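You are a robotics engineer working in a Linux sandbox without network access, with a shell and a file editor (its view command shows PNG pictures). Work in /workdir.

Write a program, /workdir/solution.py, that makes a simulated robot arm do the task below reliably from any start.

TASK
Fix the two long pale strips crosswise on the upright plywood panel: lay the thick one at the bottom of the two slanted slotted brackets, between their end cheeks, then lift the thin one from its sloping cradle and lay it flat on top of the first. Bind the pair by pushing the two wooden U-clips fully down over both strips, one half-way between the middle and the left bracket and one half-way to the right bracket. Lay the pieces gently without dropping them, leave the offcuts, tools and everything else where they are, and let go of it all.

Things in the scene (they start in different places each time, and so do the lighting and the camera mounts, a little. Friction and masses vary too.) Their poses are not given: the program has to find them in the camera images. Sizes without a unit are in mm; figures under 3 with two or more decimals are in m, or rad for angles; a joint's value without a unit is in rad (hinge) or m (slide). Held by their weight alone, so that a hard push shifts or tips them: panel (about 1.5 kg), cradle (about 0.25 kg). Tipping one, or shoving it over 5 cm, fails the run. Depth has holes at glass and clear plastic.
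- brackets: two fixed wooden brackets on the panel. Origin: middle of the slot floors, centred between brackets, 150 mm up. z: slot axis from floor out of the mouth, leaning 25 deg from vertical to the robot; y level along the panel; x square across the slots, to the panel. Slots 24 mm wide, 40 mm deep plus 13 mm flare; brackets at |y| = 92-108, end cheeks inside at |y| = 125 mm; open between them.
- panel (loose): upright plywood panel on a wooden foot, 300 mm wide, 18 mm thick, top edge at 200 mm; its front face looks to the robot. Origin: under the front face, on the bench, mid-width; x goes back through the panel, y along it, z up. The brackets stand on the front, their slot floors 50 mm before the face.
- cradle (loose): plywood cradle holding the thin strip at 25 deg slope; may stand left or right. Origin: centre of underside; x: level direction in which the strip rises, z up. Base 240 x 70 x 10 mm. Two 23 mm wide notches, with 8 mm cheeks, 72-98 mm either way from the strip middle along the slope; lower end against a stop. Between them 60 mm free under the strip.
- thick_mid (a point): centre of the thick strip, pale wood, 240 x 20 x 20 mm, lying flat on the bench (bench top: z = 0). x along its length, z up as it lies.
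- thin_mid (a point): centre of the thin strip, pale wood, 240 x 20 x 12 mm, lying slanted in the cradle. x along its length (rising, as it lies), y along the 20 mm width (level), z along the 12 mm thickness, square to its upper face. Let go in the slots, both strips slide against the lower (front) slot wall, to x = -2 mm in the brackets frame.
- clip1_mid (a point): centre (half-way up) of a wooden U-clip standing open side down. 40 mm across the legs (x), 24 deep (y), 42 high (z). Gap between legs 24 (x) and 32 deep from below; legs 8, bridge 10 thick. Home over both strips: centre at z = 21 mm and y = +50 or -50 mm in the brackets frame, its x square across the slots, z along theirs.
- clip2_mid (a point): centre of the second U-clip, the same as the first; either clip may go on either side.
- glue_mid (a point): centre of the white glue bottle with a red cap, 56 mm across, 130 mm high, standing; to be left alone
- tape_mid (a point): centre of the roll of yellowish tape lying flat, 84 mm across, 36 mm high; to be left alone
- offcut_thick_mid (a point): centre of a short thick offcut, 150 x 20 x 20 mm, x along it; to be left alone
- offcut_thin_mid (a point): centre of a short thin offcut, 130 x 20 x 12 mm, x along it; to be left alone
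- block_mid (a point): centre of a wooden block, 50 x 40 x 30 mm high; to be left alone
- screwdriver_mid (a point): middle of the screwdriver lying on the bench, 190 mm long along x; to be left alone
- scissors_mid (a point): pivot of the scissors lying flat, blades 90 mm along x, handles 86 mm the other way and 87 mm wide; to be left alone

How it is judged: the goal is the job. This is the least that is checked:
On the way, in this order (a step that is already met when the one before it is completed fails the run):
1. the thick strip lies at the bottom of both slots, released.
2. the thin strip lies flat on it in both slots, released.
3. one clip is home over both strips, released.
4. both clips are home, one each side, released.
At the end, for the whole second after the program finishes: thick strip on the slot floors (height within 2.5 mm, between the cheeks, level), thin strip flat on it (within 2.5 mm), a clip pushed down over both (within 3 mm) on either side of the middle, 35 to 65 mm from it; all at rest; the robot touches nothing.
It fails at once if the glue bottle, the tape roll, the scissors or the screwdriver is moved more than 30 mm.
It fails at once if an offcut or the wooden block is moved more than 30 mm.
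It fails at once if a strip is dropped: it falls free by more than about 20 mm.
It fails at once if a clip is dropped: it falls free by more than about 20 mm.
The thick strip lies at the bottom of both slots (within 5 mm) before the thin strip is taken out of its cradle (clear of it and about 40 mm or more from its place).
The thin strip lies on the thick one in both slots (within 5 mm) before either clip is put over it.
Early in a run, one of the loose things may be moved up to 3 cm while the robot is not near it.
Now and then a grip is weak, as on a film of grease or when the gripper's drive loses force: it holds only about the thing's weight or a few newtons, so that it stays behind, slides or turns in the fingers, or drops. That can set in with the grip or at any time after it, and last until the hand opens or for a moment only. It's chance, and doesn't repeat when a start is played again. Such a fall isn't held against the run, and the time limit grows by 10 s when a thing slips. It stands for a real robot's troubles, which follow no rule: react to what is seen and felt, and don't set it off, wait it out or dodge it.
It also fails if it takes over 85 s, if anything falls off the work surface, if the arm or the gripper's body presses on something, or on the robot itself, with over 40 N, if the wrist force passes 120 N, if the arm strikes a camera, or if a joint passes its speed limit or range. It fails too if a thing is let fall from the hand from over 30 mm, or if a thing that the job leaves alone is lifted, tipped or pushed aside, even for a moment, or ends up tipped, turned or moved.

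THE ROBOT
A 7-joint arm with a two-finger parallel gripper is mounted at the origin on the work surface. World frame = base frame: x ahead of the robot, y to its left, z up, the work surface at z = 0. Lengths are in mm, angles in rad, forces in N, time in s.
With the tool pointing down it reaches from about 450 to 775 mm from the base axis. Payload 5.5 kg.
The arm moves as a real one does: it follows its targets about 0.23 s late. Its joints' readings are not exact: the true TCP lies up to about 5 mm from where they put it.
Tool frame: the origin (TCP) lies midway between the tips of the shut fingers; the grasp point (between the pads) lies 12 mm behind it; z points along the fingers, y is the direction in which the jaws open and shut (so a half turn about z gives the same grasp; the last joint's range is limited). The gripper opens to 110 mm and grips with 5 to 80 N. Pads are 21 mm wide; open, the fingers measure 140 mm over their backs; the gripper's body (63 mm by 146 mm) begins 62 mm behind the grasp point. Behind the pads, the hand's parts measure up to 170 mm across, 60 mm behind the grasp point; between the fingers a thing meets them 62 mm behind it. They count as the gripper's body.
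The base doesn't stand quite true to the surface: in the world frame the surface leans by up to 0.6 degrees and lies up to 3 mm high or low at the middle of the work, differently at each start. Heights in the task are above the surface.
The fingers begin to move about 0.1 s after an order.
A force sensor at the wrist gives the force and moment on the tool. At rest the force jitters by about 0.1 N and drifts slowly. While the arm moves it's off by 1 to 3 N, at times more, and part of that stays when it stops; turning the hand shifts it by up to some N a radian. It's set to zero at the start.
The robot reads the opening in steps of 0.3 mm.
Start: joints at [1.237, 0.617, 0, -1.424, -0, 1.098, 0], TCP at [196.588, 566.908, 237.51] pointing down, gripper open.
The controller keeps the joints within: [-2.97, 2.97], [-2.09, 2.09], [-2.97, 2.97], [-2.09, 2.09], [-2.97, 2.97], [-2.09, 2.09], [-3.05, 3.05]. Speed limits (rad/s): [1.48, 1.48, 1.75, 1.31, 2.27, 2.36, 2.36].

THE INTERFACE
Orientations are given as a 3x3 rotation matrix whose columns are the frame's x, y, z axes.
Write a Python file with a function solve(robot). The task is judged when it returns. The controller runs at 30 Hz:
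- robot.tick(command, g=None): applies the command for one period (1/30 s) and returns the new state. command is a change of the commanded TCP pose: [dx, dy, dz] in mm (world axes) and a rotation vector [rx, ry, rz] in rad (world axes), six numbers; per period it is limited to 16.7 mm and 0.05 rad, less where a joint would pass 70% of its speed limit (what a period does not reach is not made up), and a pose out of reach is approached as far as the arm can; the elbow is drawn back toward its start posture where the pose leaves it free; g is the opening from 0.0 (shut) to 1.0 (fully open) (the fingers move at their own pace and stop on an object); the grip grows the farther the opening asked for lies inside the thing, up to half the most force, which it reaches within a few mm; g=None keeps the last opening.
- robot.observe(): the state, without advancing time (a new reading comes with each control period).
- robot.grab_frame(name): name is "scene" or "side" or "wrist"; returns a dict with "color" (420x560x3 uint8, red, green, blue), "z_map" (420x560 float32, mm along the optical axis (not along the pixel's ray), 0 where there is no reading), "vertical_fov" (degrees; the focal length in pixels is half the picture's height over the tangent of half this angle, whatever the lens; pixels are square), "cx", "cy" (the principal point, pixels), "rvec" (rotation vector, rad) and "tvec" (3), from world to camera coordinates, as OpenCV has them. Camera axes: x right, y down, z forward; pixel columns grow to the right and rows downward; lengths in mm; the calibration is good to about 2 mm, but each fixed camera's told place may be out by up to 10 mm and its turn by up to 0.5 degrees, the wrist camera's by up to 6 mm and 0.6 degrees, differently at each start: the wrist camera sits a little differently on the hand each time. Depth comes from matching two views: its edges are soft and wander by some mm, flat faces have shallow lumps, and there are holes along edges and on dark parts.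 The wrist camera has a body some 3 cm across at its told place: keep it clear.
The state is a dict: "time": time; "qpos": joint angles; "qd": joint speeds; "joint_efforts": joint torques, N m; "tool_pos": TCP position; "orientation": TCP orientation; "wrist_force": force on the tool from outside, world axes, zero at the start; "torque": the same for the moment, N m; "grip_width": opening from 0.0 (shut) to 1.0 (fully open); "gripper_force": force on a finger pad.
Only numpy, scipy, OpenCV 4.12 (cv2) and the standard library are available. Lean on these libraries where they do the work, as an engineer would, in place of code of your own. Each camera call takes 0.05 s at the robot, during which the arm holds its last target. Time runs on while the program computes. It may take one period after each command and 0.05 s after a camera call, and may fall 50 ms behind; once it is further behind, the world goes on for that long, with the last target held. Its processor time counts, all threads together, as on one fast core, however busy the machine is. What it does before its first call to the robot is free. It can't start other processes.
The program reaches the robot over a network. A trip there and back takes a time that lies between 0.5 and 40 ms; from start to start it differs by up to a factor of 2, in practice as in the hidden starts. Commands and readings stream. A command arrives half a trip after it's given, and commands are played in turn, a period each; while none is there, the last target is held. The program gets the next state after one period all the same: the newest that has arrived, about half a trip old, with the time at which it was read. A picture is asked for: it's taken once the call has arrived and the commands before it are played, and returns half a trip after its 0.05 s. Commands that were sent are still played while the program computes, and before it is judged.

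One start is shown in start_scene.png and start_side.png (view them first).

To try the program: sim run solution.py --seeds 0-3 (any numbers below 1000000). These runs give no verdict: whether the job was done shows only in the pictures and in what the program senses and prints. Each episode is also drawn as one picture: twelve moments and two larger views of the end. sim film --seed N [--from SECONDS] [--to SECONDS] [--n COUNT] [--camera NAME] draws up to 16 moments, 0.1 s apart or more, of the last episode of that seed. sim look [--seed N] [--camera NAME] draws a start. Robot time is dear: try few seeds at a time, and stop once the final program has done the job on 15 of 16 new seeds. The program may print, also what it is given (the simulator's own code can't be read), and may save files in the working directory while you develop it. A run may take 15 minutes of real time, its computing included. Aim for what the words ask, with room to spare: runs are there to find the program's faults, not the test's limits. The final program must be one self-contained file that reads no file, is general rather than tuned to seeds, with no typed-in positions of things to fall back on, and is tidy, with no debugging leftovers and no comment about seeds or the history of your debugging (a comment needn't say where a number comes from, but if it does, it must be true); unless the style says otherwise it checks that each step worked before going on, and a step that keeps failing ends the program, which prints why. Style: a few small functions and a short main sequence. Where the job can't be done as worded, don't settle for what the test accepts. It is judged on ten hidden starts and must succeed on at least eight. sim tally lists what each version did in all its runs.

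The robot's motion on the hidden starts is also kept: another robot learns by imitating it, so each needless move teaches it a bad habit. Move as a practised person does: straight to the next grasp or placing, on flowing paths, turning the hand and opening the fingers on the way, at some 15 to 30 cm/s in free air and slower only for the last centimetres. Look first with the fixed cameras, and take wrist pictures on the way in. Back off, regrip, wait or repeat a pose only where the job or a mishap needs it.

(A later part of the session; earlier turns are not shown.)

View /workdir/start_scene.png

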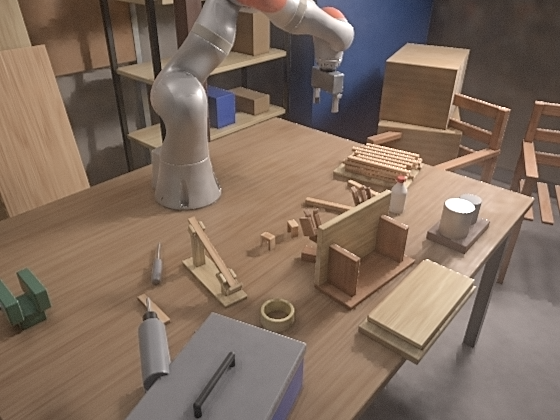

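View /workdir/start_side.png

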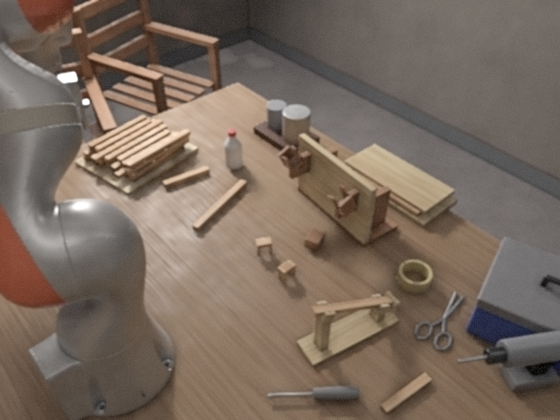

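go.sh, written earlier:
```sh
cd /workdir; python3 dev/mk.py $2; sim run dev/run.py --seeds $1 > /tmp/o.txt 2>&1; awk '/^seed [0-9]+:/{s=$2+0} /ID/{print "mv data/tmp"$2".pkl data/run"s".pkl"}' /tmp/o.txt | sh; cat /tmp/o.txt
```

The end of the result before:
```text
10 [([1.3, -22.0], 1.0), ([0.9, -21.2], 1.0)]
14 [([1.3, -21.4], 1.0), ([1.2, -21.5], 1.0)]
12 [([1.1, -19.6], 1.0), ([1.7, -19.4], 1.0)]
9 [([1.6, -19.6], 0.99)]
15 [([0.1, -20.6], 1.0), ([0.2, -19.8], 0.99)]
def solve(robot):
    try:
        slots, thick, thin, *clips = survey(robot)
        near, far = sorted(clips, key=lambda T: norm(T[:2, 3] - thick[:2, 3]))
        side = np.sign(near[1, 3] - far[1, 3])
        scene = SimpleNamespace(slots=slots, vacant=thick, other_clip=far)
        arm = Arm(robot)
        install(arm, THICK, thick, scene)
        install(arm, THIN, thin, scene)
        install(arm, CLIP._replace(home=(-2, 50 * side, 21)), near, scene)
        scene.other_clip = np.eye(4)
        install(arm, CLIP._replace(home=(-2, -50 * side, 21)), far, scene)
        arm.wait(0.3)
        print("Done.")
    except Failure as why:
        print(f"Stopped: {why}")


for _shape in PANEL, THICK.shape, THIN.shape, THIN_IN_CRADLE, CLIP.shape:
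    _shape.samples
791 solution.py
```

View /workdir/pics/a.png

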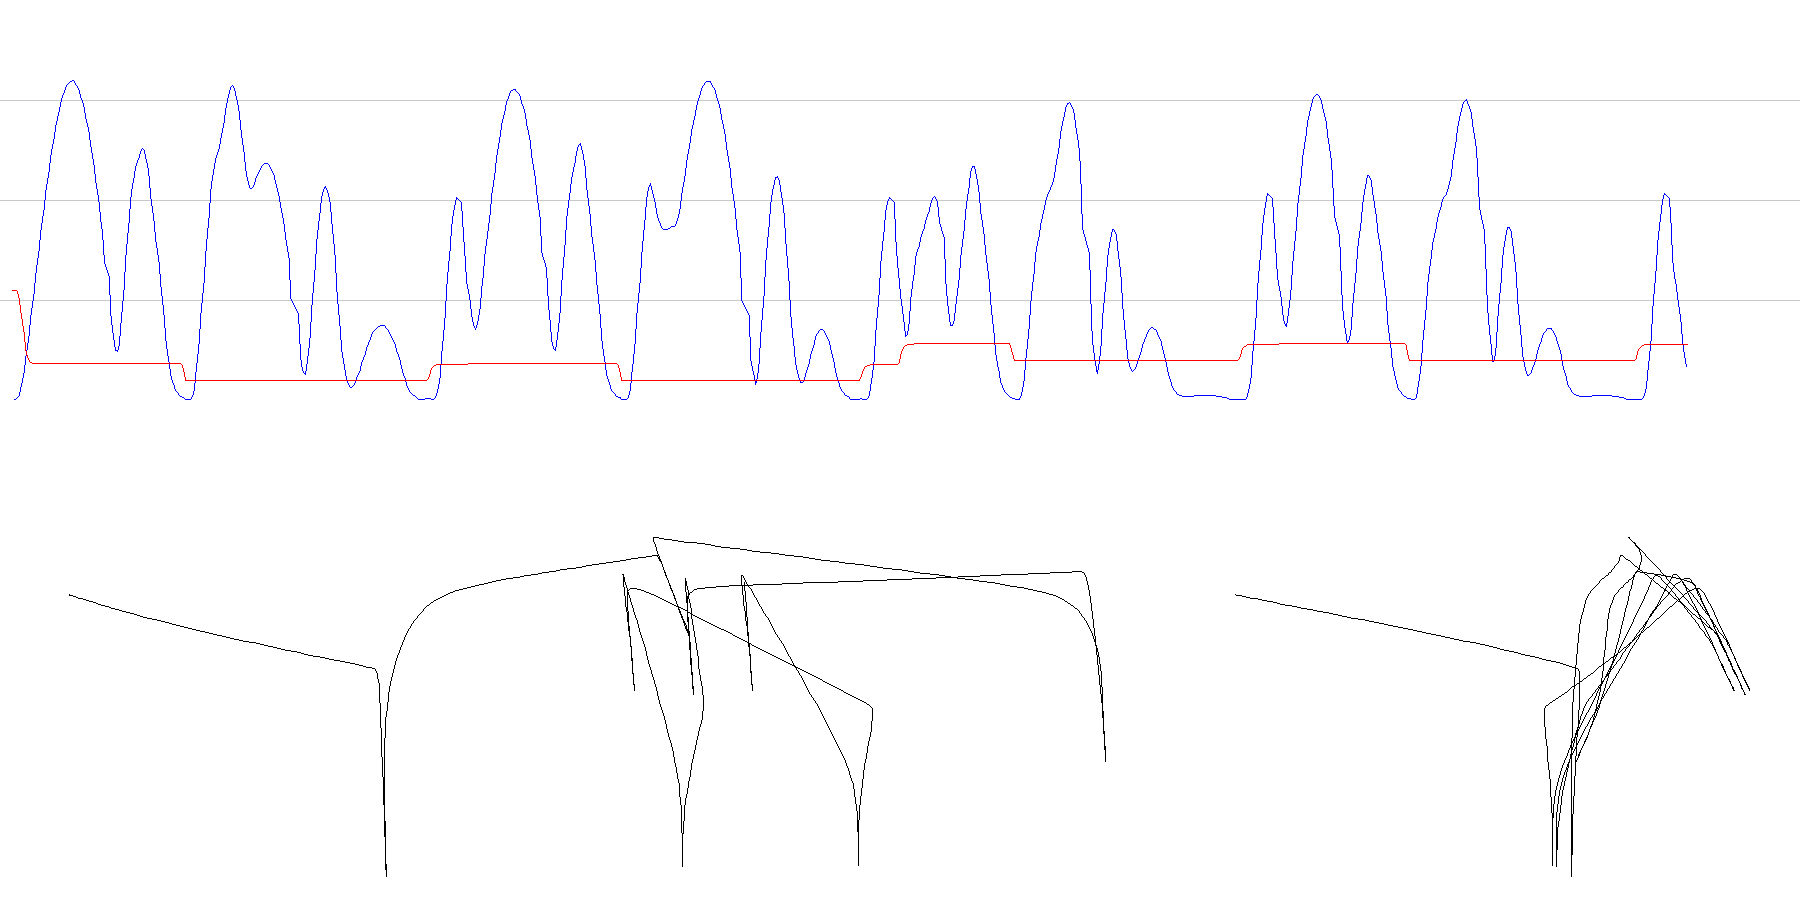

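```bash
cd /workdir && cp solution.py dev/solution_dbg.py && cat -n solution.py | sed -n 1,420p
```

```bash
cd /workdir && cat -n solution.py | sed -n 420,800p; cat dev/go.sh dev/mk.py; sim tally
```

```text
     1	"""Lay two strips in the panel's slanted brackets and bind them with two U-clips.
     2	
     3	The side camera finds everything roughly. On the way in to each grasp and placing, a wrist
     4	picture is fitted with box models. Poses are 4x4 matrices; lengths in mm, angles in rad.
     5	"""
     6	import itertools
     7	from collections import namedtuple
     8	from functools import cached_property
     9	from types import SimpleNamespace
    10	
    11	import cv2
    12	import numpy as np
    13	from scipy.spatial import KDTree
    14	from scipy.spatial.transform import Rotation
    15	
    16	inv, norm = np.linalg.inv, np.linalg.norm
    17	SLANT = np.radians(25)
    18	PERIOD = 1 / 30
    19	
    20	
    21	class Failure(Exception):
    22	    """The job cannot go on."""
    23	
    24	
    25	class Mishap(Failure):
    26	    """A step did not work, but may be tried again."""
    27	
    28	
    29	# ---------------------------------------------------------------- geometry
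    30	
    31	def pose(p=(0, 0, 0), r=(0, 0, 0)):
    32	    """A pose from a position and a rotation vector."""
    33	    T = np.eye(4)
    34	    T[:3, :3], T[:3, 3] = cv2.Rodrigues(np.array(r, float))[0], p
    35	    return T
    36	
    37	
    38	def apply(T, points):
    39	    return points @ T[:3, :3].T + T[:3, 3]
    40	
    41	
    42	def rotvec(T):
    43	    return Rotation.from_matrix(T[:3, :3]).as_rotvec()
    44	
    45	
    46	def change(A, B):
    47	    """Shift and turn, in world axes, from pose A to pose B."""
    48	    return np.r_[B[:3, 3] - A[:3, 3], rotvec(B @ inv(A))]
    49	
    50	
    51	def turned(T, turn):
    52	    """A pose turned on the spot by a rotation vector in world axes."""
    53	    return pose(T[:3, 3], turn) @ pose(-T[:3, 3]) @ T
    54	
    55	
    56	def between(A, B, share):
    57	    """A pose part of the way from A to B. Long ways bow outward, as the arm cannot come close to its base."""
    58	    step = change(A, B) * share
    59	    T = pose(step[:3]) @ turned(A, step[3:])
    60	    around = (1 - share) * norm(A[:2, 3]) + share * norm(B[:2, 3])
    61	    T[:2, 3] *= 0.4 + 0.6 * around / norm(T[:2, 3])
    62	    return T
    63	
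    64	
    65	def raised(T, height, axis=(0, 0, 1)):
    66	    return pose(height * np.array(axis) / norm(axis)) @ T
    67	
    68	
    69	def box(x, y, z, frame=np.eye(4)):
    70	    """A box as (pose, half sizes), from its extents in a frame."""
    71	    span = np.array([x, y, z], float)
    72	    return frame @ pose(span.mean(1)), np.ptp(span, axis=1) / 2
    73	
    74	
    75	def mirrored(boxes):
    76	    return boxes(1) + boxes(-1)
    77	
    78	
    79	class Shape:
    80	    """A union of boxes, sampled on its faces and outer edges."""
    81	
    82	    def __init__(self, boxes, spacing):
    83	        self.boxes, self.spacing = boxes, spacing
    84	        self.to_box = np.array([inv(T) for T, _ in boxes])
    85	        self.half = np.array([half for _, half in boxes])
    86	
    87	    @cached_property
    88	    def samples(self):
    89	        def ticks(half):
    90	            return np.linspace(2.5 - half, half - 2.5, int(2 * half / self.spacing) + 1) if half > 2.5 else []
    91	
    92	        faces, edges = [], []
    93	        for (T, half), axis, s in itertools.product(self.boxes, range(3), (-1, 1)):
    94	            (a, b, c), (ha, hb, hc), mid = np.roll(T[:3, :3].T, axis, 0), np.roll(half, axis), T[:3, 3]
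    95	            faces += [(mid + s * ha * a + u * b + v * c, s * a) for u in ticks(hb) for v in ticks(hc)]
    96	            edges += [(mid + u * a + s * hb * b + t * hc * c, a, 0.3 * s * b, 0.3 * t * c)
    97	                      for u in ticks(ha) for t in (-1, 1)]
    98	        faces, edges = np.array(faces), np.array(edges)
    99	        p, _, b, c = edges.transpose(1, 0, 2)
   100	        return faces, edges[~(self.holds(p + b - c) | self.holds(p - b + c))]
   101	
   102	    def local(self, points):
   103	        return points @ self.to_box[:, :3, :3].transpose(0, 2, 1) + self.to_box[:, None, :3, 3]
   104	
   105	    def holds(self, points):
   106	        return (abs(self.local(points)) < self.half[:, None]).all(2).any(0)
   107	
   108	    def hides(self, points, eye):
   109	        """Whether the shape lies between each point and the eye."""
   110	        start = self.local(points)
   111	        ray = self.local(eye[None]) - start + 1e-9
   112	        mid, width = -start / ray, abs(self.half[:, None] / ray)
   113	        return ((mid - width).max(2).clip(0) < (mid + width).min(2).clip(None, 1)).any(0)
   114	
   115	    def seen_from(self, eye):
   116	        """The visible face samples (point, normal) and edge samples (point, direction)."""
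   117	        f, e = self.samples
   118	        ray = eye - f[:, 0]
   119	        f = f[(ray * f[:, 1]).sum(1) > 0.3 * norm(ray, axis=1)]
   120	        return f[~self.hides(f[:, 0] + f[:, 1], eye)], e[~self.hides(e[:, 0] + e[:, 2] + e[:, 3], eye), :2]
   121	
   122	
   123	def hand_shape(opening):
   124	    """Palm, pads and fingers in the tool frame, sized from wrist pictures."""
   125	    h = opening / 2
   126	    return Shape([box((-24.3, 24.3), (-73, 73), (-110, -76.5))] + mirrored(lambda s: [
   127	        box((-10.5, 10.5), (s * (h - 0.2), s * (h + 3.3)), (-26, 0)),
   128	        box((-10.5, 10.5), (s * (h + 3.3), s * (h + 14.1)), (-76.5, 0))]), 3)
   129	
   130	
   131	# The panel is modelled in the brackets frame.
   132	SLOTS_ON_PANEL = pose((-50, 0, 150), (0, -SLANT, 0))
   133	PANEL = Shape([box((0, 18), (-150, 150), (100, 200), inv(SLOTS_ON_PANEL))] + mirrored(lambda s: [
   134	    box((-26, 0), (s * 92, s * 108), (130, 170), inv(SLOTS_ON_PANEL)),
   135	    box((-20, 20), (s * 92, s * 131), (-10, 0)),
   136	    box((-20, 20), (s * 125, s * 131), (0, 40))] + mirrored(lambda t: [
   137	        box((t * 12, t * 20), (s * 92, s * 108), (0, 40)),
   138	        box((0, t * 3), (s * 92, s * 108), (0, 15), pose((t * 12, 0, 40), (0, t * SLANT, 0)))])), 6)
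   139	
   140	# A piece has its origin at its centre, z up and y across the jaws. tips: how far below the centre the
   141	# fingertips go; home: its place in the brackets frame; entry: how far above home it can first touch.
   142	Piece = namedtuple("Piece", "name shape length width height tips home entry", defaults=(None, None))
   143	THICK = Piece("thick strip", Shape([box((-120, 120), (-10, 10), (-10, 10))], 4), 240, 20, 20, 4.5, (-1, 0, 10), 47)
   144	THIN = Piece("thin strip", Shape([box((-120, 120), (-10, 10), (-6, 6))], 4), 240, 20, 12, 2.5, (-1, 0, 26), 27)
   145	CRADLE_LIE = pose((0, 0, 100), (0, -SLANT, 0))
   146	THIN_IN_CRADLE = Shape(THIN.shape.boxes + [box((-128, -120), (-19.5, 19.5), (-6, 12))] + mirrored(
   147	    lambda s: mirrored(lambda t: [box((s * 72, s * 98), (t * 11.5, t * 19.5), (-6, 6))])), 4)
   148	
   149	
   150	def clip_shape(turn=(0, 0, 0)):
   151	    T = pose(r=turn)
   152	    return Shape([box((-12, 12), (-12, 12), (11, 21), T)]
   153	                 + mirrored(lambda s: [box((-12, 12), (s * 12, s * 20), (-21, 21), T)]), 3)
   154	
   155	
   156	CLIP = Piece("clip", clip_shape(), 24, 40, 42, 8, (-2, 50, 21), 32)
   157	# The ways a fallen clip can lie. Rolling its +x side up brings it closer to standing.
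   158	TIPPED_CLIPS = (Piece("clip on its face", clip_shape((0, np.pi / 2, 0)), 42, 40, 24, 0),
   159	                Piece("clip on a leg", clip_shape(np.full(3, 2 * np.pi / 27 ** 0.5)), 42, 24, 40, 0),
   160	                Piece("clip upside down", clip_shape((0, np.pi, 0)), 24, 40, 42, 0))
   161	
   162	# The room the hand and its camera need to come straight down on something, and what the panel puts in their way.
   163	HAND_ROOM = Shape([box((-36, 36), (-77, 77), (-400, 0)), box((-85, 0), (-1, 38), (-400, -120)),
   164	                   box((-55, 55), (-55, 55), (-400, -160))], 10)
   165	OVERHANG = np.vstack([PANEL.samples[1][:, 0], np.linspace((-22, -120, 42), (-22, 120, 42), 25)])
   166	
   167	
   168	def is_strip(piece):
   169	    return piece.length > 100
   170	
   171	
   172	def flat(piece):
   173	    return pose((0, 0, piece.height / 2))
   174	
   175	
   176	def home_pose(piece, slots):
   177	    return slots @ pose(piece.home, (0, 0, np.pi / 2))
   178	
   179	
   180	def is_home(piece, slots, T):
   181	    """Whether a piece at pose T is down in its place, at both ends."""
   182	    off = inv(home_pose(piece, slots)) @ T
   183	    along, across, height = abs(off[:3, 3])
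   184	    return along < 10 and across < 4 and height + abs(off[2, 0]) * piece.length / 2 < 2.5 and off[2, 2] > 0.98
   185	
   186	
   187	# ---------------------------------------------------------------- vision
   188	
   189	class View:
   190	    """One picture; `pose` takes camera coordinates to the world."""
   191	
   192	    def __init__(self, frame):
   193	        self.depth, self.color = frame["z_map"], frame["color"]
   194	        self.focal = self.depth.shape[0] / 2 / np.tan(np.radians(frame["vertical_fov"]) / 2)
   195	        self.centre = np.array([frame["cx"], frame["cy"]])
   196	        self.pose = inv(pose(frame["tvec"], frame["rvec"]))
   197	        self.tool = self.hand = None  # set for wrist pictures
   198	
   199	    def read(self, image, points, mode=cv2.INTER_NEAREST):
   200	        """The image's values under an (n, m, 3) array of camera points; 0 outside it."""
   201	        pixels = points[..., :2] / points[..., 2:].clip(1) * self.focal + self.centre
   202	        return cv2.remap(image, pixels.astype(np.float32), None, mode)
   203	
   204	    @cached_property
   205	    def cloud(self):
   206	        v, u = np.nonzero(self.depth[::2, ::2])
   207	        rays = np.c_[(2 * np.c_[u, v] - self.centre) / self.focal, np.ones(len(u))]
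   208	        return apply(self.pose, rays * self.depth[2 * v, 2 * u, None])
   209	
   210	    @cached_property
   211	    def bench(self):
   212	        """The pose that takes the plane z = 0 to the bench top as this picture shows it."""
   213	        p = self.cloud[::5]
   214	        p = p[(abs(p[:, 2]) < 30) & (norm(p[:, :2], axis=1) < 850) & (p[:, 0] > 100)]
   215	        A, plane = np.c_[p[:, :2], np.ones(len(p))], np.array([0, 0, np.median(p[:, 2])])
   216	        for band in (10, 6, 4, 3):
   217	            on = abs(p[:, 2] - A @ plane) < band
   218	            plane = np.linalg.lstsq(A[on], p[on, 2], rcond=None)[0]
   219	        return pose((0, 0, plane[2]), (plane[1], -plane[0], 0))
   220	
   221	    @cached_property
   222	    def relief(self):
   223	        """The cloud with its heights counted from the bench."""
   224	        return apply(inv(self.bench), self.cloud)
   225	
   226	    def visible(self, shape, T):
   227	        """The samples of a shape at pose T that neither it nor the hand hides."""
   228	        samples = shape.seen_from(apply(inv(T), self.pose[:3, 3]))
   229	        if self.hand is None:
   230	            return samples
   231	        eye = apply(inv(self.tool), self.pose[:3, 3])
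   232	        return [s[~self.hand.hides(apply(inv(self.tool) @ T, s[:, 0]), eye)] for s in samples]
   233	
   234	    @cached_property
   235	    def layers(self):
   236	        """Depth with small holes filled, the nearest depth around each pixel, and shade."""
   237	        filled = np.where(self.depth > 0, self.depth, cv2.dilate(self.depth, np.ones((3, 3), np.uint8)))
   238	        nearest = cv2.erode(np.where(self.depth > 0, self.depth, np.float32(2000)), np.ones((7, 7), np.uint8))
   239	        return filled, nearest, np.sqrt(self.color, dtype=np.float32)
   240	
   241	
   242	def places_at(view, height, margin, reach=660):
   243	    """Places on the bench, within the arm's reach, where the picture shows something of this height."""
   244	    p = view.relief
   245	    distance = norm(p[:, :2], axis=1)
   246	    p = p[(abs(p[:, 2] - height) < margin) & (distance > 370) & (distance < reach) & (p[:, 0] > 200)]
   247	    places = np.unique(np.rint(p[:, :2] / 5), axis=0) * 5
   248	    return places[::1 + len(places) // 1500]
   249	
   250	
   251	def match(view, shape, lie, places, yaws, blur=4):
   252	    """Shift and turn a shape, lying as given, to where its top is seen with nothing beside it.
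   253	
   254	    Returns the score and the pose, with its height counted from the bench.
   255	    """
   256	    if not len(places):
   257	        return -1, lie
   258	    eye, ways = apply(inv(lie), np.array([0, 0, 1e4])), np.array([(1, 0, 0), (-1, 0, 0), (0, 1, 0), (0, -1, 0)])
   259	    faces, shuffle = shape.seen_from(eye)[0], np.random.default_rng(0).permutation
   260	    top = shuffle(apply(lie, faces[faces[:, 1] @ lie[2, :3] > 0.7, 0]))[:80]
   261	    ring = (top[:, None] + ways * (12 + blur)).reshape(-1, 3)
   262	    covered = [shape.hides(apply(inv(lie), ring * (1, 1, 0) + way * blur), eye) for way in ways]
   263	    probes = np.vstack([top, shuffle(ring[~np.any(covered, 0)])[:40]])
   264	    to_camera = inv(view.pose) @ view.bench
   265	    shifts, scores = (places @ to_camera[:3, :2].T).astype(np.float32)[:, None], []
   266	    for yaw in np.radians(yaws):
   267	        points = shifts + apply(to_camera @ pose(r=(0, 0, yaw)), probes).astype(np.float32)
   268	        behind = view.read(view.depth, points) - points[..., 2]
   269	        hidden, touching = behind < -60, 1 / (1 + (behind / blur) ** 2)
   270	        there = np.where(hidden, 0.2, touching)[:, :len(top)]
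   271	        beside = np.where(hidden, 0.2, np.maximum(touching, behind < 0))[:, len(top):]
   272	        scores.append(there.mean(1) - beside.mean(1))
   273	    i, j = np.unravel_index(np.argmax(scores), np.shape(scores))
   274	    return scores[i][j], pose((*places[j], 0), (0, 0, np.radians(yaws[i]))) @ lie
   275	
   276	
   277	def evidence(view, shape, poses):
   278	    """For like poses of a shape: how many of its face samples are seen there, less those that are seen through."""
   279	    poses, faces = inv(view.pose) @ np.array(poses), shape.samples[0]
   280	    faces = faces[((inv(poses[len(poses) // 2])[:3, 3] - faces[:, 0]) * faces[:, 1]).sum(1) > 0, 0]
   281	    points = faces @ poses[:, :3, :3].transpose(0, 2, 1) + poses[:, None, :3, 3]
   282	    behind = view.read(view.depth, points) - points[..., 2]
   283	    return (abs(behind) < 3).sum(1) - (behind > 8).sum(1)
   284	
   285	
   286	def edge_offsets(view, image, points, along, reach, least):
   287	    """For edge samples in the camera frame: the sideways direction, how far off the image's edge lies, if any."""
   288	    side = np.cross(along, points)
   289	    side /= norm(side, axis=1, keepdims=True)
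   290	    pixel, steps = points[:, 2] / view.focal, np.arange(-reach - 1, reach + 1.1, 0.5)
   291	    line = points[:, None] + side[:, None] * np.outer(pixel, steps)[..., None]
   292	    profile = sum(view.read(image, line + k * along[:, None], cv2.INTER_LINEAR) for k in (-1.5, 0, 1.5)) / 3
   293	    profile = np.atleast_3d(profile)
   294	    slope, steps = norm(profile[:, 2:] - profile[:, :-2], axis=2), steps[1:-1]
   295	    best = 1 + (slope * np.exp(-0.5 * (steps / reach) ** 2))[:, 1:-1].argmax(1)
   296	    before, top, after = (slope[np.arange(len(points)), best + k] for k in (-1, 0, 1))
   297	    peak = steps[best] + (0.25 * (after - before) / (2 * top - before - after).clip(1e-6)).clip(-0.5, 0.5)
   298	    return side, peak * pixel, (top > least) & (abs(peak) < reach)
   299	
   300	
   301	# Fitting passes: (pixels searched for an edge, expected error in mm). Wide ones use depth edges, narrow ones colour.
   302	PASSES = ((10, 5), (8, 3), (5, 2), (3, 1.5), (2, 1), (2, 0.7))
   303	FREE, RESTING = (10, 10, 10, 0.05, 0.05, 0.1), (10, 10, 10, 0.004, 0.01, 0.2)
   304	
   305	
   306	def fit(shape, guess, view, slack=FREE, passes=PASSES):
   307	    """Refine a pose on face depths and edges, each axis within about its slack. Also the share of faces that agree."""
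   308	    faces, edges = view.visible(shape, guess)
   309	    if min(len(faces), len(edges)) < 10:
   310	        return guess, 0.0
   311	    filled, nearest, shade = view.layers
   312	    start = T = inv(view.pose) @ guess
   313	    stiffness = 1 / np.square(slack)
   314	    for reach, scale in passes:
   315	        p, n = apply(T, faces[:, 0]), faces[:, 1] @ T[:3, :3].T
   316	        z = view.read(view.depth, p[None])[0]
   317	        gap, seen = (n * p).sum(1) * (z / p[:, 2] - 1), (z > 0) & (z > p[:, 2] - 25)
   318	        e, along = apply(T, edges[:, 0]), edges[:, 1] @ T[:3, :3].T
   319	        image, least, sharpness = (filled, 3, 1) if reach > 3 else (shade, 0.4, 0.5)
   320	        side, shift, found = edge_offsets(view, image, e, along, reach, least)
   321	        found &= view.read(nearest, e[None])[0] > e[:, 2] - 25
   322	        point, normal = np.vstack([faces[seen, 0], edges[found, 0]]), np.vstack([n[seen], side[found]]) @ T[:3, :3]
   323	        error = np.r_[gap[seen], shift[found]]
   324	        sigma = scale * np.r_[np.full(seen.sum(), 1.5), np.full(found.sum(), sharpness)]
   325	        weight = (sigma * (1 + (error / sigma / 1.5) ** 2)) ** -2
   326	        J, back = np.hstack([normal, np.cross(point, normal)]), change(np.eye(4), inv(T) @ start)
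   327	        step = np.linalg.solve(J.T * weight @ J + np.diag(stiffness), J.T @ (weight * error) + stiffness * back)
   328	        T = T @ pose(step[:3], step[3:])
   329	    return view.pose @ T, np.mean(abs(gap[seen]) < 2.5) if seen.sum() >= 10 else 0.0
   330	
   331	
   332	def locate(view, shape, guess, turn, slack, lengthwise=None):
   333	    """World pose of a shape within some cm and `turn` degrees of a guess whose height counts from the bench.
   334	
   335	    A long shape's ends may be out of the picture, so it is also tried at every shift along the given axis.
   336	    Returns None if the picture does not bear the pose out.
   337	    """
   338	    places = guess[:2, 3] + np.mgrid[-65:66:5, -65:66:5].reshape(2, -1).T
   339	    score, T = match(view, shape, pose((*-guess[:2, 3], 0)) @ guess, places, np.linspace(-turn, turn, 13))
   340	    T = rough = view.bench @ T
   341	    sharp=99  #DBG
   342	    if lengthwise is not None:
   343	        T = fit(shape, T, view, slack, PASSES[:3])[0]
   344	        shifted = [T @ pose(np.multiply(lengthwise, shift)) for shift in range(-100, 101, 2)]
   345	        votes = evidence(view, shape, shifted)
   346	        best = np.argmax(votes)
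   347	        sharp=votes[best]-np.delete(votes, slice(max(0,best - 4), best + 5)).max()  #DBG
   348	        if votes[best] - votes[abs(np.arange(len(votes)) - best) > 4].max() < 3:
   349	            dbg('unsure',None,view,[(shape,shifted[best])],score,sharp)  #DBG
   350	            return None
   351	        T = shifted[best]
   352	    T, agreement = fit(shape, T, view, slack)
   353	    dbg('slots' if shape is PANEL else 'pick',None,view,[(shape,T)],score,agreement,sharp,change(guess,T),change(rough,T))  #DBG
   354	    return T if score > 0.15 and agreement > 0.75 else None
   355	
   356	
   357	def survey(robot):
   358	    """Rough poses of the brackets, the two strips and the two clips, from the side camera."""
   359	    view = View(robot.grab_frame("side"))
   360	    top_centred = pose((-9, 0, 0)) @ SLOTS_ON_PANEL
   361	    found = [match(view, PANEL, top_centred, places_at(view, 195, 10, 800), range(-45, 46, 3), 12),
   362	             match(view, THICK.shape, flat(THICK), places_at(view, 20, 10), range(0, 180, 5), 12),
   363	             match(view, THIN_IN_CRADLE, CRADLE_LIE, places_at(view, 100, 20), range(120, 241, 5), 12)]
   364	    cradle = apply(found[2][1], THIN.shape.samples[0][:, 0])
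   365	    tall = KDTree(np.vstack([view.relief[view.relief[:, 2] > 60], cradle])[:, :2])
   366	    places = places_at(view, 42, 9)
   367	    places = places[tall.query(places, distance_upper_bound=60)[0] > 60]
   368	    for _ in range(2):
   369	        found.append(match(view, CLIP.shape, flat(CLIP), places, range(0, 180, 20), 10))
   370	        places = places[norm(places - found[-1][1][:2, 3], axis=1) > 45]
   371	    print('survey',[(T[:2,3].round().tolist(),round(float(s),2)) for s,T in found])  #DBG
   372	    if min(score for score, _ in found) < 0.1:
   373	        raise Failure("the side camera does not show all the parts")
   374	    return [T for _, T in found]
   375	
   376	
   377	def find_slots(view, guess):
   378	    slots = locate(view, PANEL, raised(guess, 150 - guess[2, 3]), 15, FREE, (0, 1, 0))
   379	    if slots is None:
   380	        raise Mishap("the panel is not where it was last seen")
   381	    return slots
   382	
   383	
   384	def find_in_hand(view, piece, in_hand):
   385	    """A held piece's pose in the tool frame. It can only slide on the pads and turn between them."""
   386	    slack = (0.01 if is_strip(piece) else 10, 0.01, 10, 1e-4, 0.3, 1e-4)
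   387	    for turn, slide in itertools.product((0, 0.15, -0.15, 0.35, -0.35), (0, 8, -8, 16)):
   388	        T, agreement = fit(piece.shape, view.tool @ in_hand @ pose((0, 0, -slide), (0, turn, 0)), view, slack)
   389	        if agreement > 0.8:
   390	            dbg('inhand',None,view,[(piece.shape,T)],agreement,slide,turn,change(in_hand,inv(view.tool)@T))  #DBG
   391	            return inv(view.tool) @ T
   392	    dbg('inhand?',None,view,[])  #DBG
   393	    raise Mishap("it has shifted too far in the fingers")
   394	
   395	
   396	def find_in_brackets(view, piece, slots):
   397	    """Pose of a piece that lies at or a little above its home, or None."""
   398	    for lift in 0, 10, 20:
   399	        start = home_pose(piece, slots) @ pose((0, 0, lift))
   400	        T, agreement = fit(piece.shape, start, view, (3, 3, 10, 0.01, 0.05, 0.05))
   401	        dbg('check',None,view,[(piece.shape,T)],agreement,change(home_pose(piece,np.eye(4)),inv(slots)@T))  #DBG
   402	        if agreement > 0.8 and (inv(start) @ T)[2, 3] > -6:
   403	            return T
   404	    return None
   405	
   406	
   407	def find_fallen(view, piece, keep_out):
   408	    """Best sighting (score, kind, pose over the bench) of a piece anywhere in a wrist picture."""
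   409	    if is_strip(piece):
   410	        lies = [pose((0, 0, piece.height / 2 + 120 * np.sin(slope)), (0, -slope, 0)) for slope in np.arange(6) * 0.08]
   411	        ways = [(piece, lie) for lie in lies + [CRADLE_LIE] * (piece is THIN)]
   412	    else:
   413	        ways = [(kind, flat(kind)) for kind in (piece, *TIPPED_CLIPS)]
   414	    sightings = []
   415	    for kind, lie in ways:
   416	        places = places_at(view, lie[2, 3] + kind.height / 2, 4, 700)
   417	        if not is_strip(piece):  # the middle of a clip may be its gap
   418	            places = np.unique((places[:, None] + np.mgrid[-10:11:10, -10:11:10].reshape(2, -1).T).reshape(-1, 2), axis=0)
   419	        places = places[norm(places - keep_out[:2, 3], axis=1) > 25]
   420	        score, T = match(view, kind.shape, lie, places, range(0, 360, 4 if is_strip(piece) else 15))
```

```text
   420	        score, T = match(view, kind.shape, lie, places, range(0, 360, 4 if is_strip(piece) else 15))
   421	        sightings.append((score, kind, T))
   422	        dbg('fallen '+kind.name,None,view,[(kind.shape,view.bench@T)],score,change(np.eye(4),T))  #DBG
   423	        if is_strip(piece) and score > 0.7:
   424	            break
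   425	    return max(sightings, key=lambda sighting: sighting[0])
   426	
   427	
   428	def tell_lie(view, piece, rough):
   429	    """Seen from above, a clip on a leg is like a standing one. Tell the lie from a picture that shows its side."""
   430	    sightings = []
   431	    for kind, yaw in itertools.product((piece, *TIPPED_CLIPS), np.arange(4) * np.pi / 2):
   432	        guess = raised(turned(rough, (0, 0, yaw)), kind.height / 2 - rough[2, 3])
   433	        T = locate(view, kind.shape, guess, 15, RESTING)
   434	        if T is not None and norm(T[:2, 3] - rough[:2, 3]) < 25:
   435	            votes, T = evidence(view, kind.shape, [T])[0], inv(view.bench) @ T
   436	            sightings.append((votes - 40 * abs(T[2, 3] - kind.height / 2), kind, T))
   437	            print('   ',kind.name,round(yaw,1),votes,sightings[-1][0])  #DBG
   438	    if not sightings:
   439	        raise Mishap("it lies in a way that cannot be made out")
   440	    return max(sightings, key=lambda sighting: sighting[0])[1:]
   441	
   442	
   443	# ---------------------------------------------------------------- the arm
   444	
   445	JOINT_AXES = np.array([(0, 0, 1), (0, 1, 0), (0, 0, 1), (0, -1, 0), (0, 0, 1), (0, 1, 0), (0, 0, 1)])
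   446	JOINT_RISES = (0, 360, 0, 420, 0, 400, 0)
   447	JOINT_LIMITS = np.array([2.97, 2.09, 2.97, 2.09, 2.97, 2.09, 3.05])
   448	JOINT_SPEEDS = np.array([1.48, 1.48, 1.75, 1.31, 2.27, 2.36, 2.36])
   449	Stroke = namedtuple("Stroke", "goal start duration")
   450	
   451	
   452	def jacobian(joints, tcp):
   453	    T, columns = np.eye(4), []
   454	    for axis, rise, angle in zip(JOINT_AXES, JOINT_RISES, joints):
   455	        T = T @ pose((0, 0, rise), axis * angle)
   456	        columns.append(np.r_[np.cross(T[:3, :3] @ axis, tcp - T[:3, 3]), T[:3, :3] @ axis])
   457	    return np.transpose(columns)
   458	
   459	
   460	class Arm:
   461	    """Moves the tool in smooth, overlapping strokes, watches the grip, and takes wrist pictures."""
   462	
   463	    def __init__(self, robot):
   464	        self.robot, self.state = robot, robot.observe()
   465	        self.origin = self.sent = self.goal = self.tool
   466	        self.strokes, self.clock, self.at_limit = [], 0.0, False
   467	        self.opening, self.held, self.in_hand = 110, None, None
   468	        view, hand = View(robot.grab_frame("wrist")), hand_shape(self.width)
   469	        seen = fit(hand, self.tool, view, passes=((20, 6), (16, 4), (10, 3), (8, 2)))[0]
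   470	        seen, agreement = fit(hand, seen, view, passes=((5, 2), (3, 1), (3, 0.6), (3, 0.4), (3, 0.4)))
   471	        if agreement < 0.7:
   472	            raise Failure("the wrist camera cannot be calibrated on the fingers")
   473	        self.told_mount, self.mount = inv(self.tool) @ view.pose, inv(seen) @ view.pose
   474	
   475	    @property
   476	    def tool(self):
   477	        T = np.eye(4)
   478	        T[:3, :3], T[:3, 3] = self.state["orientation"], self.state["tool_pos"]
   479	        return T
   480	
   481	    @property
   482	    def width(self):
   483	        return 110 * self.state["grip_width"]
   484	
   485	    def look(self):
   486	        view = View(self.robot.grab_frame("wrist"))
   487	        view.tool, view.hand = view.pose @ inv(self.told_mount), hand_shape(self.width + 2)
   488	        view.pose = view.tool @ self.mount
   489	        return view
   490	
   491	    def target(self, time):
   492	        T = self.origin
   493	        for stroke in self.strokes:
   494	            T = between(T, stroke.goal, (1 - np.cos(np.pi * min(1, (time - stroke.start) / stroke.duration))) / 2)
   495	        return T
   496	
   497	    def tick(self):
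   498	        """One control period along the strokes, slowed where a joint would go too fast."""
   499	        J = jacobian(self.state["qpos"], self.state["tool_pos"])
   500	        rates = np.linalg.pinv(J) @ change(self.sent, self.target(self.clock + PERIOD)) / PERIOD
   501	        self.clock += PERIOD / max(1, max(abs(rates) / JOINT_SPEEDS) / 0.55)
   502	        target = self.target(self.clock)
   503	        self.state = self.robot.tick(change(self.sent, target), self.opening / 110)
   504	        self.sent = target
   505	        while self.strokes and self.clock >= self.strokes[0].start + self.strokes[0].duration:
   506	            self.origin = self.strokes.pop(0).goal
   507	        joints = abs(self.state["qpos"])
   508	        self.at_limit |= min(JOINT_LIMITS - joints) < 0.015 or joints[3] < 0.2
   509	        self.at_limit |= max(abs(self.state["qd"]) / JOINT_SPEEDS) > 0.66
   510	        if self.held and self.width < self.held.width - 4:
   511	            self.held = None
   512	            raise Mishap("it slipped out of the fingers")
   513	
   514	    def stroke(self, goal, speed=200, lead=0.0, stop=lambda: False):
   515	        """Go to a pose at a mean speed. Returns `lead` s early, for the next stroke to blend in, or True on `stop`."""
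   516	        step = change(self.goal, goal)
   517	        duration = max(norm(step[:3]) / speed, norm(step[3:]) / 0.85, np.sqrt(norm(step[:3]) / 220), 0.15)
   518	        self.strokes.append(Stroke(goal, self.clock, duration))
   519	        self.goal, end = goal, self.clock + duration - min(lead, 0.7 * duration)
   520	        while self.clock < end:
   521	            self.tick()
   522	            if stop():
   523	                return True
   524	        return False
   525	
   526	    def move(self, goal, speed=200, lead=0.0):
   527	        """A stroke in free air. At a joint's limit the controller drops commands, which are then made up."""
   528	        self.stroke(goal, speed, lead)
   529	        if self.at_limit:
   530	            print('LIMIT',self.state['qpos'].round(2))  #DBG
   531	            self.take_up_slack(lead + 0.5)
   532	            self.stroke(goal)
   533	            self.take_up_slack(0.5)
   534	            if norm(change(self.tool, goal)[:3]) > 5:
   535	                raise Mishap("it is out of the arm's reach")
   536	
   537	    def take_up_slack(self, seconds):
   538	        self.wait(seconds)
   539	        self.origin = self.sent = self.goal = self.tool
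   540	        self.strokes, self.at_limit = [], False
   541	
   542	    def wait(self, seconds, stop=lambda: False):
   543	        for _ in range(round(seconds / PERIOD)):
   544	            self.tick()
   545	            if stop():
   546	                return True
   547	        return False
   548	
   549	    def halt(self):
   550	        """Take the target back to where the tool is."""
   551	        self.origin, self.goal, self.strokes = self.sent, self.tool, [Stroke(self.tool, self.clock, 2 * PERIOD)]
   552	        self.wait(2 * PERIOD)
   553	
   554	    def off_goal(self):
   555	        return self.tool[:3, 3] - self.goal[:3, 3]
   556	
   557	    def either_way(self, T, axis, offset):
   558	        """T, or T turned half round the axis, whichever the last joint reaches more easily at `T @ offset`."""
   559	        def cost(option):
   560	            goal = option @ offset
   561	            swing = np.arctan2(goal[1, 3], goal[0, 3]) - np.arctan2(self.tool[1, 3], self.tool[0, 3])
   562	            turn = swing - change(self.tool, goal)[5]
   563	            return abs(turn) + abs(self.state["qpos"][6] + turn)
   564	        return min(T, turned(T, np.pi * np.array(axis)), key=cost)
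   565	
   566	    def grip(self, piece):
   567	        self.opening = piece.width - 8
   568	        if not self.wait(1.0, lambda: self.state["gripper_force"] > 20 and self.width < piece.width + 1.5):
   569	            raise Mishap(f"no firm grip (opening {self.width:.0f} mm, {self.state['gripper_force']:.0f} N)")
   570	        self.held = piece
   571	
   572	    def release(self):
   573	        self.held, self.opening = None, self.width + 16
   574	        self.wait(1.0, lambda: self.width > self.opening - 10)
   575	
   576	
   577	# ---------------------------------------------------------------- the job
   578	
   579	UP = np.array([0, 0, 1])
   580	
   581	
   582	def grasp_on(arm, piece, T, lean=0.0):
   583	    grasp = T @ pose(r=(0, lean, 0)) @ pose((0, 0, -piece.tips), (np.pi, 0, 0))
   584	    return arm.either_way(grasp, grasp[:3, 2], np.eye(4))
   585	
   586	
   587	def seat_at(arm, T, up):
   588	    """The tool pose that puts the held piece at T, either way round."""
   589	    return arm.either_way(T, up, inv(arm.in_hand)) @ inv(arm.in_hand)
   590	
   591	
   592	def reach_down(arm, grasp):
   593	    free = arm.state["wrist_force"]
   594	
   595	    def blocked():
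   596	        return norm(arm.state["wrist_force"] - free) > 8
   597	
   598	    if not arm.stroke(grasp, 90, stop=blocked):
   599	        arm.wait(0.6, lambda: blocked() or norm(arm.off_goal()) < 1.2)
   600	    if norm(arm.off_goal()) > 2:
   601	        arm.halt()
   602	        raise Mishap("the fingers cannot get down around it")
   603	
   604	
   605	def pick(arm, piece, guess, lean=0.0):
   606	    """Find the piece exactly on the way in, grip it and lift it clear."""
   607	    shape = THIN_IN_CRADLE if piece is THIN and abs(guess[2, 0]) > 0.41 else piece.shape
   608	    # Look from where the fingers do not hide a clip, and where a strip's end is in the picture.
   609	    height, shift = (170, -15) if is_strip(piece) else (130, 20)
   610	    arm.opening = piece.width + 16
   611	    arm.move(raised(grasp_on(arm, piece, guess), height, guess[:3, 2] + UP) @ pose((shift, 0, 0)), lead=0.1)
   612	    if is_strip(piece):
   613	        T = locate(arm.look(), shape, guess, 21, RESTING, lengthwise=(1, 0, 0))
   614	    else:
   615	        T = locate(arm.look(), shape, guess, 15 if piece in TIPPED_CLIPS else 90, RESTING)
   616	    if T is None:
   617	        raise Mishap("it is not where it was last seen")
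   618	    grasp, up = grasp_on(arm, piece, T, lean), T[:3, 2]
   619	    arm.move(raised(grasp, 50, up), lead=0.3)
   620	    reach_down(arm, grasp)
   621	    arm.grip(piece)
   622	    arm.in_hand = inv(grasp) @ T
   623	    dbg('gripped',arm,None,None,change(grasp,arm.tool),arm.state['wrist_force'][2])  #DBG
   624	    arm.move(raised(grasp, 55 if is_strip(piece) else 75, up), 120, lead=0.28)
   625	    if is_strip(piece):  # level, and high enough for its ends to swing over the panel
   626	        arm.move(raised(turned(arm.goal, np.cross(up, UP)), max(235 - arm.goal[2, 3], 30)), lead=0.55)
   627	
   628	
   629	def lower(arm, seat, up, entry, overrun, push=3.5, twist=0.17):
   630	    """Line up over the seat and lower the held piece onto it, creeping on by `overrun` until it bears.
   631	
   632	    Stops wherever it meets the force `push` or, about the jaws' axis, the moment `twist`.
   633	    """
   634	    arm.move(raised(seat, entry + 10, up), 160, lead=0.05)
   635	    arm.wait(0.5, lambda: norm(np.cross(arm.off_goal(), up)) < 3)
   636	    felt = []
   637	
   638	    def bears():
   639	        felt.append((arm.state["wrist_force"] @ up, arm.state["torque"] @ seat[:3, 1]))
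   640	        force, moment = felt[-1] - np.median(felt[-20:], 0)
   641	        return force > push or abs(moment) > twist
   642	
   643	    LOG.append(('seat',arm.state['time'],seat,up))  #DBG
   644	    try:
   645	        touched = arm.stroke(raised(seat, 0.7 + overrun / 2, up), 50, stop=bears)
   646	        if overrun and not touched:
   647	            touched = arm.stroke(raised(seat, -overrun, up), 3, stop=bears)
   648	        if not touched:
   649	            arm.wait(0.5, lambda: bears() or norm(arm.off_goal()) < 0.4)
   650	    finally:
   651	        arm.halt()
   652	    dbg('lowered',arm,None,None,change(seat,arm.tool)[:3]@seat[:3,:3])  #DBG
   653	
   654	
   655	def place(arm, piece, scene):
   656	    """Carry the piece to the brackets, seat it, let go and draw back."""
   657	    # A strip would hide the bracket under the camera, so it is first held more to the robot's side.
   658	    over, shift = ((-35, 0, 145), -20) if is_strip(piece) else ((-15, 0, 115), 0)
   659	    for nudge in 0, 1.5, -1.5:
   660	        up = scene.slots[:3, 2]
   661	        arm.move(seat_at(arm, home_pose(piece, scene.slots @ pose(over)), up) @ pose((shift, 0, 0)), lead=0.05)
   662	        view = arm.look()
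   663	        scene.slots, arm.in_hand = find_slots(view, scene.slots), find_in_hand(view, piece, arm.in_hand)
   664	        up = scene.slots[:3, 2]
   665	        seat = seat_at(arm, home_pose(piece, scene.slots @ pose((nudge, 0, 0))), up)
   666	        lower(arm, seat, up, piece.entry, overrun=0 if is_strip(piece) else 2)
   667	        view = arm.look()
   668	        before, arm.in_hand = arm.in_hand, find_in_hand(view, piece, arm.in_hand)
   669	        if is_home(piece, scene.slots, view.tool @ arm.in_hand):
   670	            arm.release()
   671	            arm.move(raised(seat, 100, up), lead=0.15)
   672	            return
   673	        print(f"{piece.name}: it stopped short, lining it up again")
   674	        tilt = (inv(before) @ arm.in_hand)[2, 0]
   675	        if is_strip(piece) and abs(tilt) > 0.01:  # the end that was pushed up sticks out over a cheek
   676	            arm.in_hand = arm.in_hand @ pose((6 * np.sign(tilt), 0, 0))
   677	        arm.move(raised(seat, piece.entry + 20, up), 100, lead=0.2)
   678	    raise Mishap("it does not go down into its place")
   679	
   680	
   681	def seen_home(arm, piece, scene):
   682	    view = arm.look()
   683	    slots = fit(PANEL, scene.slots, view, (3, 1, 3, 0.01, 0.01, 0.01))[0]
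   684	    T = find_in_brackets(view, piece, slots)
   685	    return T is not None and is_home(piece, slots, T)
   686	
   687	
   688	# ---------------------------------------------------------------- after a mishap
   689	
   690	def set_down(arm, T):
   691	    """Lay the held piece on the bench at T, either way round. Returns the pose it is left in."""
   692	    seat = seat_at(arm, T, UP)
   693	    arm.move(raised(seat, max(arm.goal[2, 3] - seat[2, 3], 60)))
   694	    lower(arm, arm.look().bench @ seat, UP, 25, overrun=4, push=6, twist=np.inf)
   695	    arm.release()
   696	    arm.move(raised(arm.goal, 80), lead=0.2)
   697	    return seat @ arm.in_hand
   698	
   699	
   700	def roll_over(arm, kind, T, spot):
   701	    """Move a tipped clip to a clear spot, where the hand has room to lean, and roll it a quarter turn."""
   702	    pick(arm, kind, T)
   703	    T = set_down(arm, pose((*spot, kind.height / 2), (0, 0, np.pi / 2)))
   704	    pick(arm, kind, T, lean=np.pi / 4)
   705	    set_down(arm, raised(T, kind.length / 2 - T[2, 3]) @ pose(r=(0, -np.pi / 2, 0)))
   706	
   707	
   708	def search(arm, piece, scene):
   709	    """Look for a lost piece from above, first near the hand. Returns its kind and pose, or None for both if home."""
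   710	    start = np.arctan2(arm.tool[1, 3], arm.tool[0, 3]).clip(-0.5, 0.5)
   711	    if arm.goal[2, 3] < 230:
   712	        arm.move(arm.goal @ pose((0, 0, -50)), lead=0.2)
   713	        arm.move(raised(arm.goal, max(240 - arm.goal[2, 3], 20)), lead=0.5)
   714	    arm.opening = 110
   715	    for bearing in start, start - np.copysign(0.45, start), start + np.copysign(0.45, start):
   716	        arm.move(pose(r=(0, 0, bearing)) @ pose((530, 0, 320), (0, np.pi, 0)))
   717	        view = arm.look()
   718	        slots = fit(PANEL, scene.slots, view)[0]
   719	        T = find_in_brackets(view, piece, slots)
   720	        if T is not None:
   721	            return (None, None) if is_home(piece, slots, T) else (piece, inv(view.bench) @ T)
   722	        score, kind, T = find_fallen(view, piece, scene.other_clip)
   723	        if score > 0.6:
   724	            break
   725	    else:
   726	        raise Failure(f"the {piece.name} is nowhere to be seen, or lies in a way it cannot be gripped")
   727	    if not is_strip(piece):
   728	        broadside = grasp_on(arm, kind, T if kind.length < kind.width else turned(T, UP * np.pi / 2))
   729	        arm.move(raised(broadside, 205) @ pose((-70, 0, 0)))
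   730	        kind, T = tell_lie(arm.look(), piece, T)
   731	    if HAND_ROOM.holds(apply(inv(grasp_on(arm, kind, T)) @ scene.slots, OVERHANG)).any():
   732	        raise Failure(f"the {piece.name} has fallen too close under the brackets for the hand")
   733	    return kind, T
   734	
   735	
   736	def recover(arm, piece, guess, scene, first):
   737	    """Get the piece lying ready to be picked again. Returns its pose, or None if it has fallen into its place."""
   738	    if arm.held:
   739	        arm.move(arm.goal @ pose((0, 0, -50)), lead=0.2)
   740	        return set_down(arm, raised(scene.vacant, arm.held.height / 2 - scene.vacant[2, 3]))
   741	    if first and norm(arm.tool[:3, 3] - guess[:3, 3]) < 60:  # it stayed behind
   742	        return guess
   743	    for _ in range(3):
   744	        kind, T = search(arm, piece, scene)
   745	        if kind not in TIPPED_CLIPS:
   746	            return T
   747	        print(f"found the {kind.name}, rolling it over")
   748	        roll_over(arm, kind, T, scene.vacant[:2, 3] * (1.03, 0.75))
   749	    raise Failure("the fallen clip cannot be stood up")
   750	
   751	
   752	# ---------------------------------------------------------------- main sequence
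   753	
   754	def install(arm, piece, guess, scene):
   755	    """Bring one piece home and see that it is there, making good mishaps on the way."""
   756	    for attempt in range(5):
   757	        try:
   758	            start = recover(arm, piece, guess, scene, attempt == 1) if attempt else guess
   759	            if start is None:
   760	                return
   761	            pick(arm, piece, start)
   762	            place(arm, piece, scene)
   763	            if seen_home(arm, piece, scene):
   764	                return
   765	            print(f"{piece.name}: it is not in its place after letting go")
   766	        except Mishap as why:
   767	            print(f"{piece.name}: {why}")
   768	            print(arm.state['time'],arm.tool[:3,3].round())  #DBG
   769	    raise Failure(f"the {piece.name} could not be put in its place")
   770	
   771	
   772	def solve(robot):
   773	    try:
   774	        slots, thick, thin, *clips = survey(robot)
   775	        near, far = sorted(clips, key=lambda T: norm(T[:2, 3] - thick[:2, 3]))
   776	        side = np.sign(near[1, 3] - far[1, 3])
   777	        scene = SimpleNamespace(slots=slots, vacant=thick, other_clip=far)
   778	        arm = Arm(robot)
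   779	        install(arm, THICK, thick, scene)
   780	        install(arm, THIN, thin, scene)
   781	        install(arm, CLIP._replace(home=(-2, 50 * side, 21)), near, scene)
   782	        scene.other_clip = np.eye(4)
   783	        install(arm, CLIP._replace(home=(-2, -50 * side, 21)), far, scene)
   784	        arm.wait(0.3)
   785	        print("Done.")
   786	    except Failure as why:
   787	        print(f"Stopped: {why}")
   788	
   789	
   790	for _shape in PANEL, THICK.shape, THIN.shape, THIN_IN_CRADLE, CLIP.shape:
   791	    _shape.samples
cd /workdir; python3 dev/mk.py $2; sim run dev/run.py --seeds $1 > /tmp/o.txt 2>&1; awk '/^seed [0-9]+:/{s=$2+0} /ID/{print "mv data/tmp"$2".pkl data/run"s".pkl"}' /tmp/o.txt | sh; cat /tmp/o.txt
# builds dev/run.py = solution + recorder
import sys
src=open('/workdir/solution.py').read()
extra=open(sys.argv[1]).read() if len(sys.argv)>1 else ''
open('/workdir/dev/run.py','w').write(src+'''
import pickle
LOG=[];PICS=[];NOW=[0]
def dbg(tag,arm,view,items,*a):
    f=lambda x:(np.r_[x[:3].round(1),np.degrees(x[3:]).round(1)].tolist() if np.ndim(x) else round(float(x),2))
    print(f"{NOW[0]:5.1f} {tag}",*[f(x) for x in a])
    if view is not None: PICS.append((tag,view,items))
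class Rec:
    def __init__(s,r): s.r=r
    def observe(s): x=s.r.observe();LOG.append(('obs',x));return x
    def tick(s,c,g=None): x=s.r.tick(c,g);NOW[0]=x['time'];LOG.append(('tick',x,np.array(c),g));return x
    def grab_frame(s,n): x=s.r.grab_frame(n);LOG.append(('frame',x,n));return x
'''+extra+'''
_solve=solve
def solve(robot):
    try: _solve(Rec(robot))
    finally:
        k=int(abs([l for l in LOG if l[0]=='frame' and l[2]=='side'][0][1]['tvec'][0])*1000); print('ID',k)
        pickle.dump((LOG,[(t,v.color,v.pose,v.focal,v.centre,[apply(T,v.visible(s,T)[1][:,0]) for s,T in it]) for t,v,it in PICS]),open(f'/workdir/data/tmp{k}.pkl','wb'))
''')
version 1, dev/grab.py: 4 runs, on seeds 0-3; peak wrist force 0 N, highest fall 0 mm, largest shift of a thing to be left alone 0 mm
version 2, dev/explore.py: 1 runs, on seeds 0; peak wrist force 2 N, highest fall 0 mm, largest shift of a thing to be left alone 0 mm
version 3, dev/grab.py: 24 runs, on seeds 0-23; peak wrist force 0 N, highest fall 0 mm, largest shift of a thing to be left alone 0 mm
version 4, dev/run.py: 1 runs, on seeds 0; peak wrist force 71 N, highest fall 2 mm, largest shift of a thing to be left alone 0 mm
version 5, dev/run.py: 2 runs, on seeds 0-1; peak wrist force 65 N, highest fall 0 mm, largest shift of a thing to be left alone 0 mm
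version 6, dev/run.py: 6 runs, on seeds 2-7; peak wrist force 124 N, highest fall 0 mm, largest shift of a thing to be left alone 0 mm
version 7, dev/run.py: 3 runs, on seeds 2,4-5; peak wrist force 30 N, highest fall 0 mm, largest shift of a thing to be left alone 0 mm
version 8, dev/run.py: 3 runs, on seeds 2,4-5; peak wrist force 43 N, highest fall 203 mm, largest shift of a thing to be left alone 1 mm
version 9, dev/run.py: 8 runs, on seeds 8-15; peak wrist force 20 N, highest fall 0 mm, largest shift of a thing to be left alone 0 mm
version 10, dev/run.py: 6 runs, on seeds 8-9,11-13,15; peak wrist force 138 N, highest fall 168 mm, largest shift of a thing to be left alone 1 mm
The program as it stands hasn't run.
```

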